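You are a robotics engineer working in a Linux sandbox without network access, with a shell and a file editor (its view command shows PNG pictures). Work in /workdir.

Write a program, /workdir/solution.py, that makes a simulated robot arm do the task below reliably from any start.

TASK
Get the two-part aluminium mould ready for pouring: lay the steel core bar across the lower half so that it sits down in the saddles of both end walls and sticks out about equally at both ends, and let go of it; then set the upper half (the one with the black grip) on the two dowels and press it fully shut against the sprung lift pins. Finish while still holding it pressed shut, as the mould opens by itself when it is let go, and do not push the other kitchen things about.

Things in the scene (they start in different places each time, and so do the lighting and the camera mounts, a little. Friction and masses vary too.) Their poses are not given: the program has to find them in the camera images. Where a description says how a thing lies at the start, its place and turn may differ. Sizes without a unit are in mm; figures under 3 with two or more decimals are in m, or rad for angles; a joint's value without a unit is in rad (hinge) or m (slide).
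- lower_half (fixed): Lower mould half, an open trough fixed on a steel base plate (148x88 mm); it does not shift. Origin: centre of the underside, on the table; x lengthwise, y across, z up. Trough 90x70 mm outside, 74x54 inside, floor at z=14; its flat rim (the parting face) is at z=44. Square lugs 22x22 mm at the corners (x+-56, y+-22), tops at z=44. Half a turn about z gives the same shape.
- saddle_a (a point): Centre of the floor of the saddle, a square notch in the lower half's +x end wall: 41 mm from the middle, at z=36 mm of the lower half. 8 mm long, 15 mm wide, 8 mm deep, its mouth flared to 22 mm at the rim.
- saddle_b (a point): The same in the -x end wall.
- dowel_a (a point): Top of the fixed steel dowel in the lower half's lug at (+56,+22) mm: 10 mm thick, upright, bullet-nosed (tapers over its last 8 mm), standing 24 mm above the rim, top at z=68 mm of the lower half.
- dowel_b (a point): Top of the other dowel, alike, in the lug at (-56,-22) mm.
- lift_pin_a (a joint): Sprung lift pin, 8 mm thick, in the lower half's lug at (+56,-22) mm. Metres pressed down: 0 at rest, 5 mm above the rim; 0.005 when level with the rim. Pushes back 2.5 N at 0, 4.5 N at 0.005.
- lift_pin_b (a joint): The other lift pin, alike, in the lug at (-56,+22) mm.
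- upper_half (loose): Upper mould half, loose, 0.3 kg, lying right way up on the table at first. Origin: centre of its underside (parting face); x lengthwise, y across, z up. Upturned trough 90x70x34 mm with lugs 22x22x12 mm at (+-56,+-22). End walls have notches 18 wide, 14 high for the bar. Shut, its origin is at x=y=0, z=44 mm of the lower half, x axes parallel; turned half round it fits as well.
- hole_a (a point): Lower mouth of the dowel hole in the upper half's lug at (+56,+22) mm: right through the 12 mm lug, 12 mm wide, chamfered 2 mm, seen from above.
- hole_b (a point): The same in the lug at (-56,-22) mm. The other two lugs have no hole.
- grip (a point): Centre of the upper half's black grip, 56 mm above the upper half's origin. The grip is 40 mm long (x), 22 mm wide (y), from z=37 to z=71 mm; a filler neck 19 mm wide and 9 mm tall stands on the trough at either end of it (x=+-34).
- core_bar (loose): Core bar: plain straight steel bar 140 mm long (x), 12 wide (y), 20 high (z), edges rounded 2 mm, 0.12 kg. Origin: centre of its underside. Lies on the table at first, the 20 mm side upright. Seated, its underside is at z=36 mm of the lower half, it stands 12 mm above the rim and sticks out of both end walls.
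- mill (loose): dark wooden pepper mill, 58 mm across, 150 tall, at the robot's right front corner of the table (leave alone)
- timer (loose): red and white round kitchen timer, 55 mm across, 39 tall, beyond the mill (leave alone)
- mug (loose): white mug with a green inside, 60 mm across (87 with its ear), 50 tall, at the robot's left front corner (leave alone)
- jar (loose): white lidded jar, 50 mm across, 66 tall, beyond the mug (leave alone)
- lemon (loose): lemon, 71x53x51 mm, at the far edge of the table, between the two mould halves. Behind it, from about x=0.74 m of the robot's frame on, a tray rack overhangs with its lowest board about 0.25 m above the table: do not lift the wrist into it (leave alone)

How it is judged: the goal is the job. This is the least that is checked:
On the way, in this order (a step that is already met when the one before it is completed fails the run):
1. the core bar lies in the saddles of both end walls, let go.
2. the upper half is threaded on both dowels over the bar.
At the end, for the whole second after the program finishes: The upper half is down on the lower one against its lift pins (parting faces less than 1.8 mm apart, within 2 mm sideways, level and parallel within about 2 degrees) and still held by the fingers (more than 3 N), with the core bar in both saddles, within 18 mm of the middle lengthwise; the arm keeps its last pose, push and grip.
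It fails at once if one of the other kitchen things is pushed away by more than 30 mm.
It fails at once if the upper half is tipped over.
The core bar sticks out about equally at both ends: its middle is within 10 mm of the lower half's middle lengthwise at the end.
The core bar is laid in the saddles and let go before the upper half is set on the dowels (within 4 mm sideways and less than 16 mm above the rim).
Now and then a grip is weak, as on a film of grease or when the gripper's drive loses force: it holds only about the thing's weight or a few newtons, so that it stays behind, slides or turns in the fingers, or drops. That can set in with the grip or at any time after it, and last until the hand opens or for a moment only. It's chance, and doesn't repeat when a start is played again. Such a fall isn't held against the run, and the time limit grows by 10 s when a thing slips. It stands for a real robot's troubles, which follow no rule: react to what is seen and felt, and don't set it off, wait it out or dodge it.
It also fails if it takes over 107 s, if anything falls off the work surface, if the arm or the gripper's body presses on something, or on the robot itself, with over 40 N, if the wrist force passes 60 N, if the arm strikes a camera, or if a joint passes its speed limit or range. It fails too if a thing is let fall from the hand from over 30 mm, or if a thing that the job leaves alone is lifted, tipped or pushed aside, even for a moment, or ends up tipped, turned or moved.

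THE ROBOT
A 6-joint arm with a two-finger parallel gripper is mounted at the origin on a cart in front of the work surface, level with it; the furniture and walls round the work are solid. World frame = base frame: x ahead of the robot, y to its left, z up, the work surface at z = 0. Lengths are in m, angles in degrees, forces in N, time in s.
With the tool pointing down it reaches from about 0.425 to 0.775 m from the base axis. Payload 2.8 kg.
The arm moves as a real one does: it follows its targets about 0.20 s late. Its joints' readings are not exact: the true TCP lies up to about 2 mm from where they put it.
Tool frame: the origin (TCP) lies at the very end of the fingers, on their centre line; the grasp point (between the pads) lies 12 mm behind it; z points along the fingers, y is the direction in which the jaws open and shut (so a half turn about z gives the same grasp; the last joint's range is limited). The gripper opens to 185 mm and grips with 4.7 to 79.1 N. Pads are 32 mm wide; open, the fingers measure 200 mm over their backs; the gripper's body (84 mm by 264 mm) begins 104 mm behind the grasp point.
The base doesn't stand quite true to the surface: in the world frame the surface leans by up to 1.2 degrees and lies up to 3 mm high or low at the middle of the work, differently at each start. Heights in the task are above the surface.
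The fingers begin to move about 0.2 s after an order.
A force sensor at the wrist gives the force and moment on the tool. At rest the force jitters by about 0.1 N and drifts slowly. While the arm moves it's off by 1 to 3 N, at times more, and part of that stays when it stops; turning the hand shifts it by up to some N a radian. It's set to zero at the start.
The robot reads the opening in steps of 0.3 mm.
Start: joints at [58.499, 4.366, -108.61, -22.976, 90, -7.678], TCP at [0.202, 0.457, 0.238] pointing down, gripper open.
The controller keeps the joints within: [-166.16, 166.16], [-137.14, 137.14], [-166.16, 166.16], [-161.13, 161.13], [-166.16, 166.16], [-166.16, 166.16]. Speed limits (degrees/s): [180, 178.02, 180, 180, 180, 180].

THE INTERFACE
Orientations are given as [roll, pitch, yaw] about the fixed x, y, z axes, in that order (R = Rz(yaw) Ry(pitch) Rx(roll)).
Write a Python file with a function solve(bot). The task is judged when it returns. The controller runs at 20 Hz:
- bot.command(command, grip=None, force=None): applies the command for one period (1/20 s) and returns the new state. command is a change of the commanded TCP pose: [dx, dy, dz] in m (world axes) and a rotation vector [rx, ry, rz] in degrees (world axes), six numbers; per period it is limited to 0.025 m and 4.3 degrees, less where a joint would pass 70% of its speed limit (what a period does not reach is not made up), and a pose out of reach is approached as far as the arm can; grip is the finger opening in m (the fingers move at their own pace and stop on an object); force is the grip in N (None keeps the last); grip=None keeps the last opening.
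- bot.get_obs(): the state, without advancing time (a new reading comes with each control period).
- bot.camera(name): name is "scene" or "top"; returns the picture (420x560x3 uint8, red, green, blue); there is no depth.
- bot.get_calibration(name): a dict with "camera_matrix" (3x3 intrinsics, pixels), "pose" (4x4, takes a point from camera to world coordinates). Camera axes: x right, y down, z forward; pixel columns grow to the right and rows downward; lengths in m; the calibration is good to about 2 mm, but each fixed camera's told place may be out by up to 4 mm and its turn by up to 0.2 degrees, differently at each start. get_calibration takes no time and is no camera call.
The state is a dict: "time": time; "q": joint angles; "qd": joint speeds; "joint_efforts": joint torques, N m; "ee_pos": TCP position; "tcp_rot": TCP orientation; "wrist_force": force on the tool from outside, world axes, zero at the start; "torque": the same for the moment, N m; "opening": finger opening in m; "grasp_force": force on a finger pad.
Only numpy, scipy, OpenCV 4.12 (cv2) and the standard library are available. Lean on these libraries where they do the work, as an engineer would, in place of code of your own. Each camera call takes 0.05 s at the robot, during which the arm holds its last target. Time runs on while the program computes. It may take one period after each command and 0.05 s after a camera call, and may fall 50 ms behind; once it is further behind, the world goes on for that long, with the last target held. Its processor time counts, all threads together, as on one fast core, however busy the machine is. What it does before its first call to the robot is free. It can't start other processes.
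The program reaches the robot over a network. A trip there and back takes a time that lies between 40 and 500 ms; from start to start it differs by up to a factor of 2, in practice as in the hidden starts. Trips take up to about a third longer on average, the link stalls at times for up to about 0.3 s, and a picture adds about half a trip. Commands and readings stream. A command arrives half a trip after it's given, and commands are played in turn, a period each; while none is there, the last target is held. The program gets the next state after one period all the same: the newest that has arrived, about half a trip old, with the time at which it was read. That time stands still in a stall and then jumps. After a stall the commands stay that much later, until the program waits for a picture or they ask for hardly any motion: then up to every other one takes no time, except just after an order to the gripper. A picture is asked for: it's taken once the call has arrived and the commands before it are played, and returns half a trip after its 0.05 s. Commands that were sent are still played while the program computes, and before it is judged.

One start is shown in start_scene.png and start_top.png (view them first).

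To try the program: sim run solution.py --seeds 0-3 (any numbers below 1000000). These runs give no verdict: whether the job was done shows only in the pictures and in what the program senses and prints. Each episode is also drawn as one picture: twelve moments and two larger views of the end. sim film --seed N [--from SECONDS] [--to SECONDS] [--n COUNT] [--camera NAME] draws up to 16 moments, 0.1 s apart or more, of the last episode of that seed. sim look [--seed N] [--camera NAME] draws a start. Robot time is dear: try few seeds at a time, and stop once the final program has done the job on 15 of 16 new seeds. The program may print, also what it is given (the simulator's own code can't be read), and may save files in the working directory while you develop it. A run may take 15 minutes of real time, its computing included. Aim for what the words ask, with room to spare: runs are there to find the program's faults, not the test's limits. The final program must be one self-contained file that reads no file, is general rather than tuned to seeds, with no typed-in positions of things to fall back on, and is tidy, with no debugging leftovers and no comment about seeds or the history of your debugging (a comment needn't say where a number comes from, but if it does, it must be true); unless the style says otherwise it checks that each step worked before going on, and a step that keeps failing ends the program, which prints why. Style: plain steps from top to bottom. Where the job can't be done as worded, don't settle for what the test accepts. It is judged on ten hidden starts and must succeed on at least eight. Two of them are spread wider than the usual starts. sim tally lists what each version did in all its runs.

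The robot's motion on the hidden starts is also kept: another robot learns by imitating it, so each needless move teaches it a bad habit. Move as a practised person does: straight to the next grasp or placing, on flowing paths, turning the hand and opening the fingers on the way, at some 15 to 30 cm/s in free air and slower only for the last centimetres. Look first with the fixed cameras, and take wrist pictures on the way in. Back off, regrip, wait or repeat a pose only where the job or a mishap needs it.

View /workdir/start_scene.png

View /workdir/start_top.png

```bash
cd /workdir; ls -la; sim --help; nproc; python3 -c "import cv2,scipy,numpy,sys;print(cv2.__version__,scipy.__version__,numpy.__version__,sys.version)"
```

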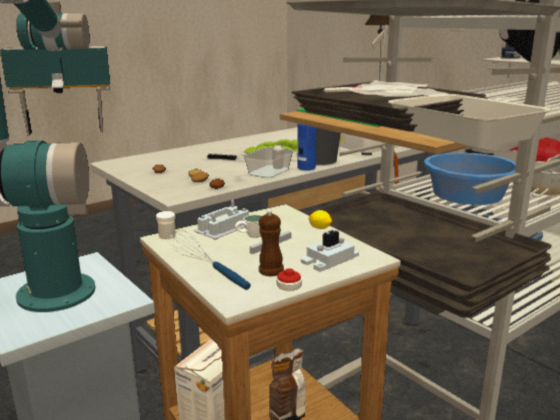

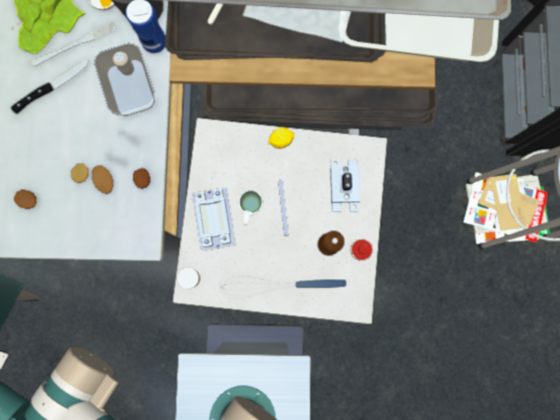

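```text
total 636
drwxr-xr-x  3 agent agent   4096 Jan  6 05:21 .
drwxr-xr-x 23 root  root    4096 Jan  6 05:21 ..
drwxr-xr-x  2 agent agent   4096 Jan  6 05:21 pics
-rw-r--r--  1 agent agent 362483 Jan  1  1970 start_scene.png
-rw-r--r--  1 agent agent 271987 Jan  1  1970 start_top.png
usage: sim [-h] {run,look,film,tally} ...

positional arguments:
  {run,look,film,tally}

options:
  -h, --help            show this help message and exit
4
4.12.0 1.16.1 2.3.5 3.13.15 (main, Aug  5 2026, 12:25:43) [GCC 15.3.0]
```

```bash
cd /workdir; sim run --help; sim look --help; sim film --help; ls pics
cat > grab.py <<'E'
import numpy as np, cv2, pickle, time, os
def solve(bot):
    o=bot.get_obs()
    d={'obs':o}
    for n in ('top','scene'):
        d[n]=bot.camera(n); d[n+'_cal']=bot.get_calibration(n)
    d[ 'top2']=bot.camera('top')
    print(o, d['top_cal'], d['scene_cal'], bot.get_obs()['time'])
    os.makedirs('data',exist_ok=True)
    pickle.dump(d,open('data/%d.pkl'%time.time_ns(),'wb'))
E
sim run grab.py --seeds 0-3; ls data pics
```

```text
usage: sim run [-h] [--seeds SEEDS] [--film] program

positional arguments:
  program

options:
  -h, --help     show this help message and exit
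  --seeds SEEDS
  --film
usage: sim look [-h] [--seed SEED] [--camera CAMERA]

options:
  -h, --help       show this help message and exit
  --seed SEED
  --camera CAMERA
usage: sim film [-h] [--seed SEED] [--from START] [--to STOP] [--n N]
                [--camera CAMERA]

options:
  -h, --help       show this help message and exit
  --seed SEED
  --from START
  --to STOP
  --n N
  --camera CAMERA
seed 0: ran (2.58 s)
  peaks (forces smoothed over 0.04 s; joint_speed as a share of its limit): {'wrist_N': 0.15, 'joint_speed': 0.0}
  printed:
    {'time': 0.0, 'q': array([  58.49805883,    4.39723828, -108.6564521 ,  -22.94495691,
             90.0004427 ,   -7.68053017]), 'qd': array([ 0.0753354 , -0.06069506, -0.17828019, -0.05076842, -0.18556614,
           -0.02420237]), 'joint_efforts': array([-5.26525820e-02, -2.06896765e+01,  2.36944682e+01, -5.42112384e+00,
           -2.01581363e-02,  1.40180683e-02]), 'ee_pos': array([0.2016984 , 0.45699942, 0.23772907]), 'tcp_rot': array([-1.79985029e+02,  1.07698820e-01,  6.61786026e+01]), 'wrist_force': array([0., 0., 0.]), 'torque': array([-5.37591137e-05, -7.56407904e-04,  4.57559008e-04]), 'grasp_force': 0.0, 'opening': 0.184704} {'camera_matrix': array([[552.44160129,   0.        , 282.13772124],
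           [  0.        , 552.44160129, 209.7704258 ],
           [  0.        ,   0.        ,   1.        ]]), 'pose': array([[ 0.00406422, -0.99180615,  0.12768727,  0.35008409],
           [-0.9999517 , -0.0028881 ,  0.00939471, -0.08264426],
           [-0.00894896, -0.12771928, -0.99176998,  1.37653751],
           [ 0.        ,  0.        ,  0.        ,  1.        ]])} {'camera_matrix': array([[546.27905297,   0.        , 267.75064238],
           [  0.        , 546.27905297, 210.98598371],
           [  0.        ,   0.        ,   1.        ]]), 'pose': array([[ 0.79326143, -0.23116101,  0.56329468, -0.2642966 ],
           [-0.60779043, -0.24527068,  0.75527021, -1.11723936],
           [-0.03642936, -0.94149184, -0.33506122,  0.52367915],
           [ 0.        ,  0.        ,  0.        ,  1.        ]])} 1.1583
seed 1: ran (2.48 s)
  peaks (forces smoothed over 0.04 s; joint_speed as a share of its limit): {'wrist_N': 0.02, 'joint_speed': 0.0}
  printed:
    {'time': 0.0, 'q': array([  58.49997222,    4.39763253, -108.65896896,  -22.94664708,
             90.00104497,   -7.67695922]), 'qd': array([-0.04122233,  0.02344102, -0.08007167,  0.04808443,  0.18844135,
            0.14941893]), 'joint_efforts': array([-3.07450443e-01, -2.73473144e+01,  1.81698156e+01, -5.44306434e+00,
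            5.29324031e-03,  3.25522772e-02]), 'ee_pos': array([0.20167593, 0.45700003, 0.23771139]), 'tcp_rot': array([-1.79984276e+02,  1.08829283e-01,  6.61769454e+01]), 'wrist_force': array([0., 0., 0.]), 'torque': array([0.0087672 , 0.00584446, 0.00330358]), 'grasp_force': 0.0, 'opening': 0.184704} {'camera_matrix': array([[552.44160129,   0.        , 282.13772124],
           [  0.        , 552.44160129, 209.7704258 ],
           [  0.        ,   0.        ,   1.        ]]), 'pose': array([[-0.01917968, -0.99603113,  0.08691447,  0.37457749],
           [-0.99978859,  0.01846217, -0.00905167, -0.07726451],
           [ 0.00741111, -0.0870697 , -0.99617465,  1.37305827],
           [ 0.        ,  0.        ,  0.        ,  1.        ]])} {'camera_matrix': array([[546.27905297,   0.        , 267.75064238],
           [  0.        , 546.27905297, 210.98598371],
           [  0.        ,   0.        ,   1.        ]]), 'pose': array([[ 0.79431199, -0.22728501,  0.56339151, -0.24017029],
           [-0.60731268, -0.27343848,  0.74592406, -1.09295286],
           [-0.01548444, -0.93465123, -0.35522853,  0.5502112 ],
           [ 0.        ,  0.        ,  0.        ,  1.        ]])} 1.0667
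seed 2: ran (2.25 s)
  peaks (forces smoothed over 0.04 s; joint_speed as a share of its limit): {'wrist_N': 0.16, 'joint_speed': 0.0}
  printed:
    {'time': 0.0, 'q': array([  58.50107596,    4.39867682, -108.65741632,  -22.94505847,
             89.99929558,   -7.67587168]), 'qd': array([-0.04857957, -0.0727791 ,  0.10673236,  0.06787583,  0.09301735,
           -0.12629004]), 'joint_efforts': array([ 1.21675225e-02, -2.08735248e+01,  2.36576581e+01, -5.41632689e+00,
           -1.36300591e-02, -2.52954606e-02]), 'ee_pos': array([0.20167561, 0.45700141, 0.23770916]), 'tcp_rot': array([-1.79985867e+02,  1.10133828e-01,  6.61769619e+01]), 'wrist_force': array([0., 0., 0.]), 'torque': array([-0.00013459,  0.00127368,  0.00096048]), 'grasp_force': 0.0, 'opening': 0.184704} {'camera_matrix': array([[552.44160129,   0.        , 282.13772124],
           [  0.        , 552.44160129, 209.7704258 ],
           [  0.        ,   0.        ,   1.        ]]), 'pose': array([[-0.02889669, -0.99149541,  0.12689302,  0.33146031],
           [-0.99938508,  0.0311795 ,  0.01604036, -0.10471752],
           [-0.0198604 , -0.12635148, -0.9917867 ,  1.39609055],
           [ 0.        ,  0.        ,  0.        ,  1.        ]])} {'camera_matrix': array([[546.27905297,   0.        , 267.75064238],
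           [  0.        , 546.27905297, 210.98598371],
           [  0.        ,   0.        ,   1.        ]]), 'pose': array([[ 7.97501188e-01, -2.04593683e-01,  5.67567864e-01,
            -2.70383003e-01],
           [-6.03316813e-01, -2.69159271e-01,  7.50707739e-01,
            -1.12066528e+00],
           [-8.23908961e-04, -9.41113549e-01, -3.38089647e-01,
             5.25108215e-01],
           [ 0.00000000e+00,  0.00000000e+00,  0.00000000e+00,
             1.00000000e+00]])} 0.8583
seed 3: ran (2.67 s)
  peaks (forces smoothed over 0.04 s; joint_speed as a share of its limit): {'wrist_N': 0.14, 'joint_speed': 0.0}
  printed:
    {'time': 0.0, 'q': array([  58.49891705,    4.39831642, -108.65875605,  -22.94524841,
             90.00202321,   -7.67768103]), 'qd': array([-0.07901034,  0.09439213, -0.03654608,  0.03008975, -0.03191622,
           -0.09841371]), 'joint_efforts': array([ 3.68683989e-01, -2.82408729e+01,  2.36347692e+01, -5.37177543e+00,
            3.54964367e-02, -4.82465815e-03]), 'ee_pos': array([0.2016773 , 0.45699395, 0.23770205]), 'tcp_rot': array([-1.79983055e+02,  1.10551288e-01,  6.61766125e+01]), 'wrist_force': array([0., 0., 0.]), 'torque': array([-0.00690193,  0.00108103,  0.00526151]), 'grasp_force': 0.0, 'opening': 0.184704} {'camera_matrix': array([[552.44160129,   0.        , 282.13772124],
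           [  0.        , 552.44160129, 209.7704258 ],
           [  0.        ,   0.        ,   1.        ]]), 'pose': array([[-0.01236465, -0.99135393,  0.13063118,  0.32426314],
           [-0.99986195,  0.01370804,  0.00938964, -0.0938892 ],
           [-0.01109916, -0.13049704, -0.99138657,  1.38699424],
           [ 0.        ,  0.        ,  0.        ,  1.        ]])} {'camera_matrix': array([[546.27905297,   0.        , 267.75064238],
           [  0.        , 546.27905297, 210.98598371],
           [  0.        ,   0.        ,   1.        ]]), 'pose': array([[ 0.80876991, -0.16505246,  0.56448996, -0.27020763],
           [-0.58695373, -0.28707228,  0.75701705, -1.10511244],
           [ 0.03710189, -0.9435821 , -0.32905358,  0.52327993],
           [ 0.        ,  0.        ,  0.        ,  1.        ]])} 1.2333
4 run
data:
1799212912135806183.pkl
1799212912228842510.pkl
1799212912276057564.pkl
1799212912320130895.pkl

pics:
```

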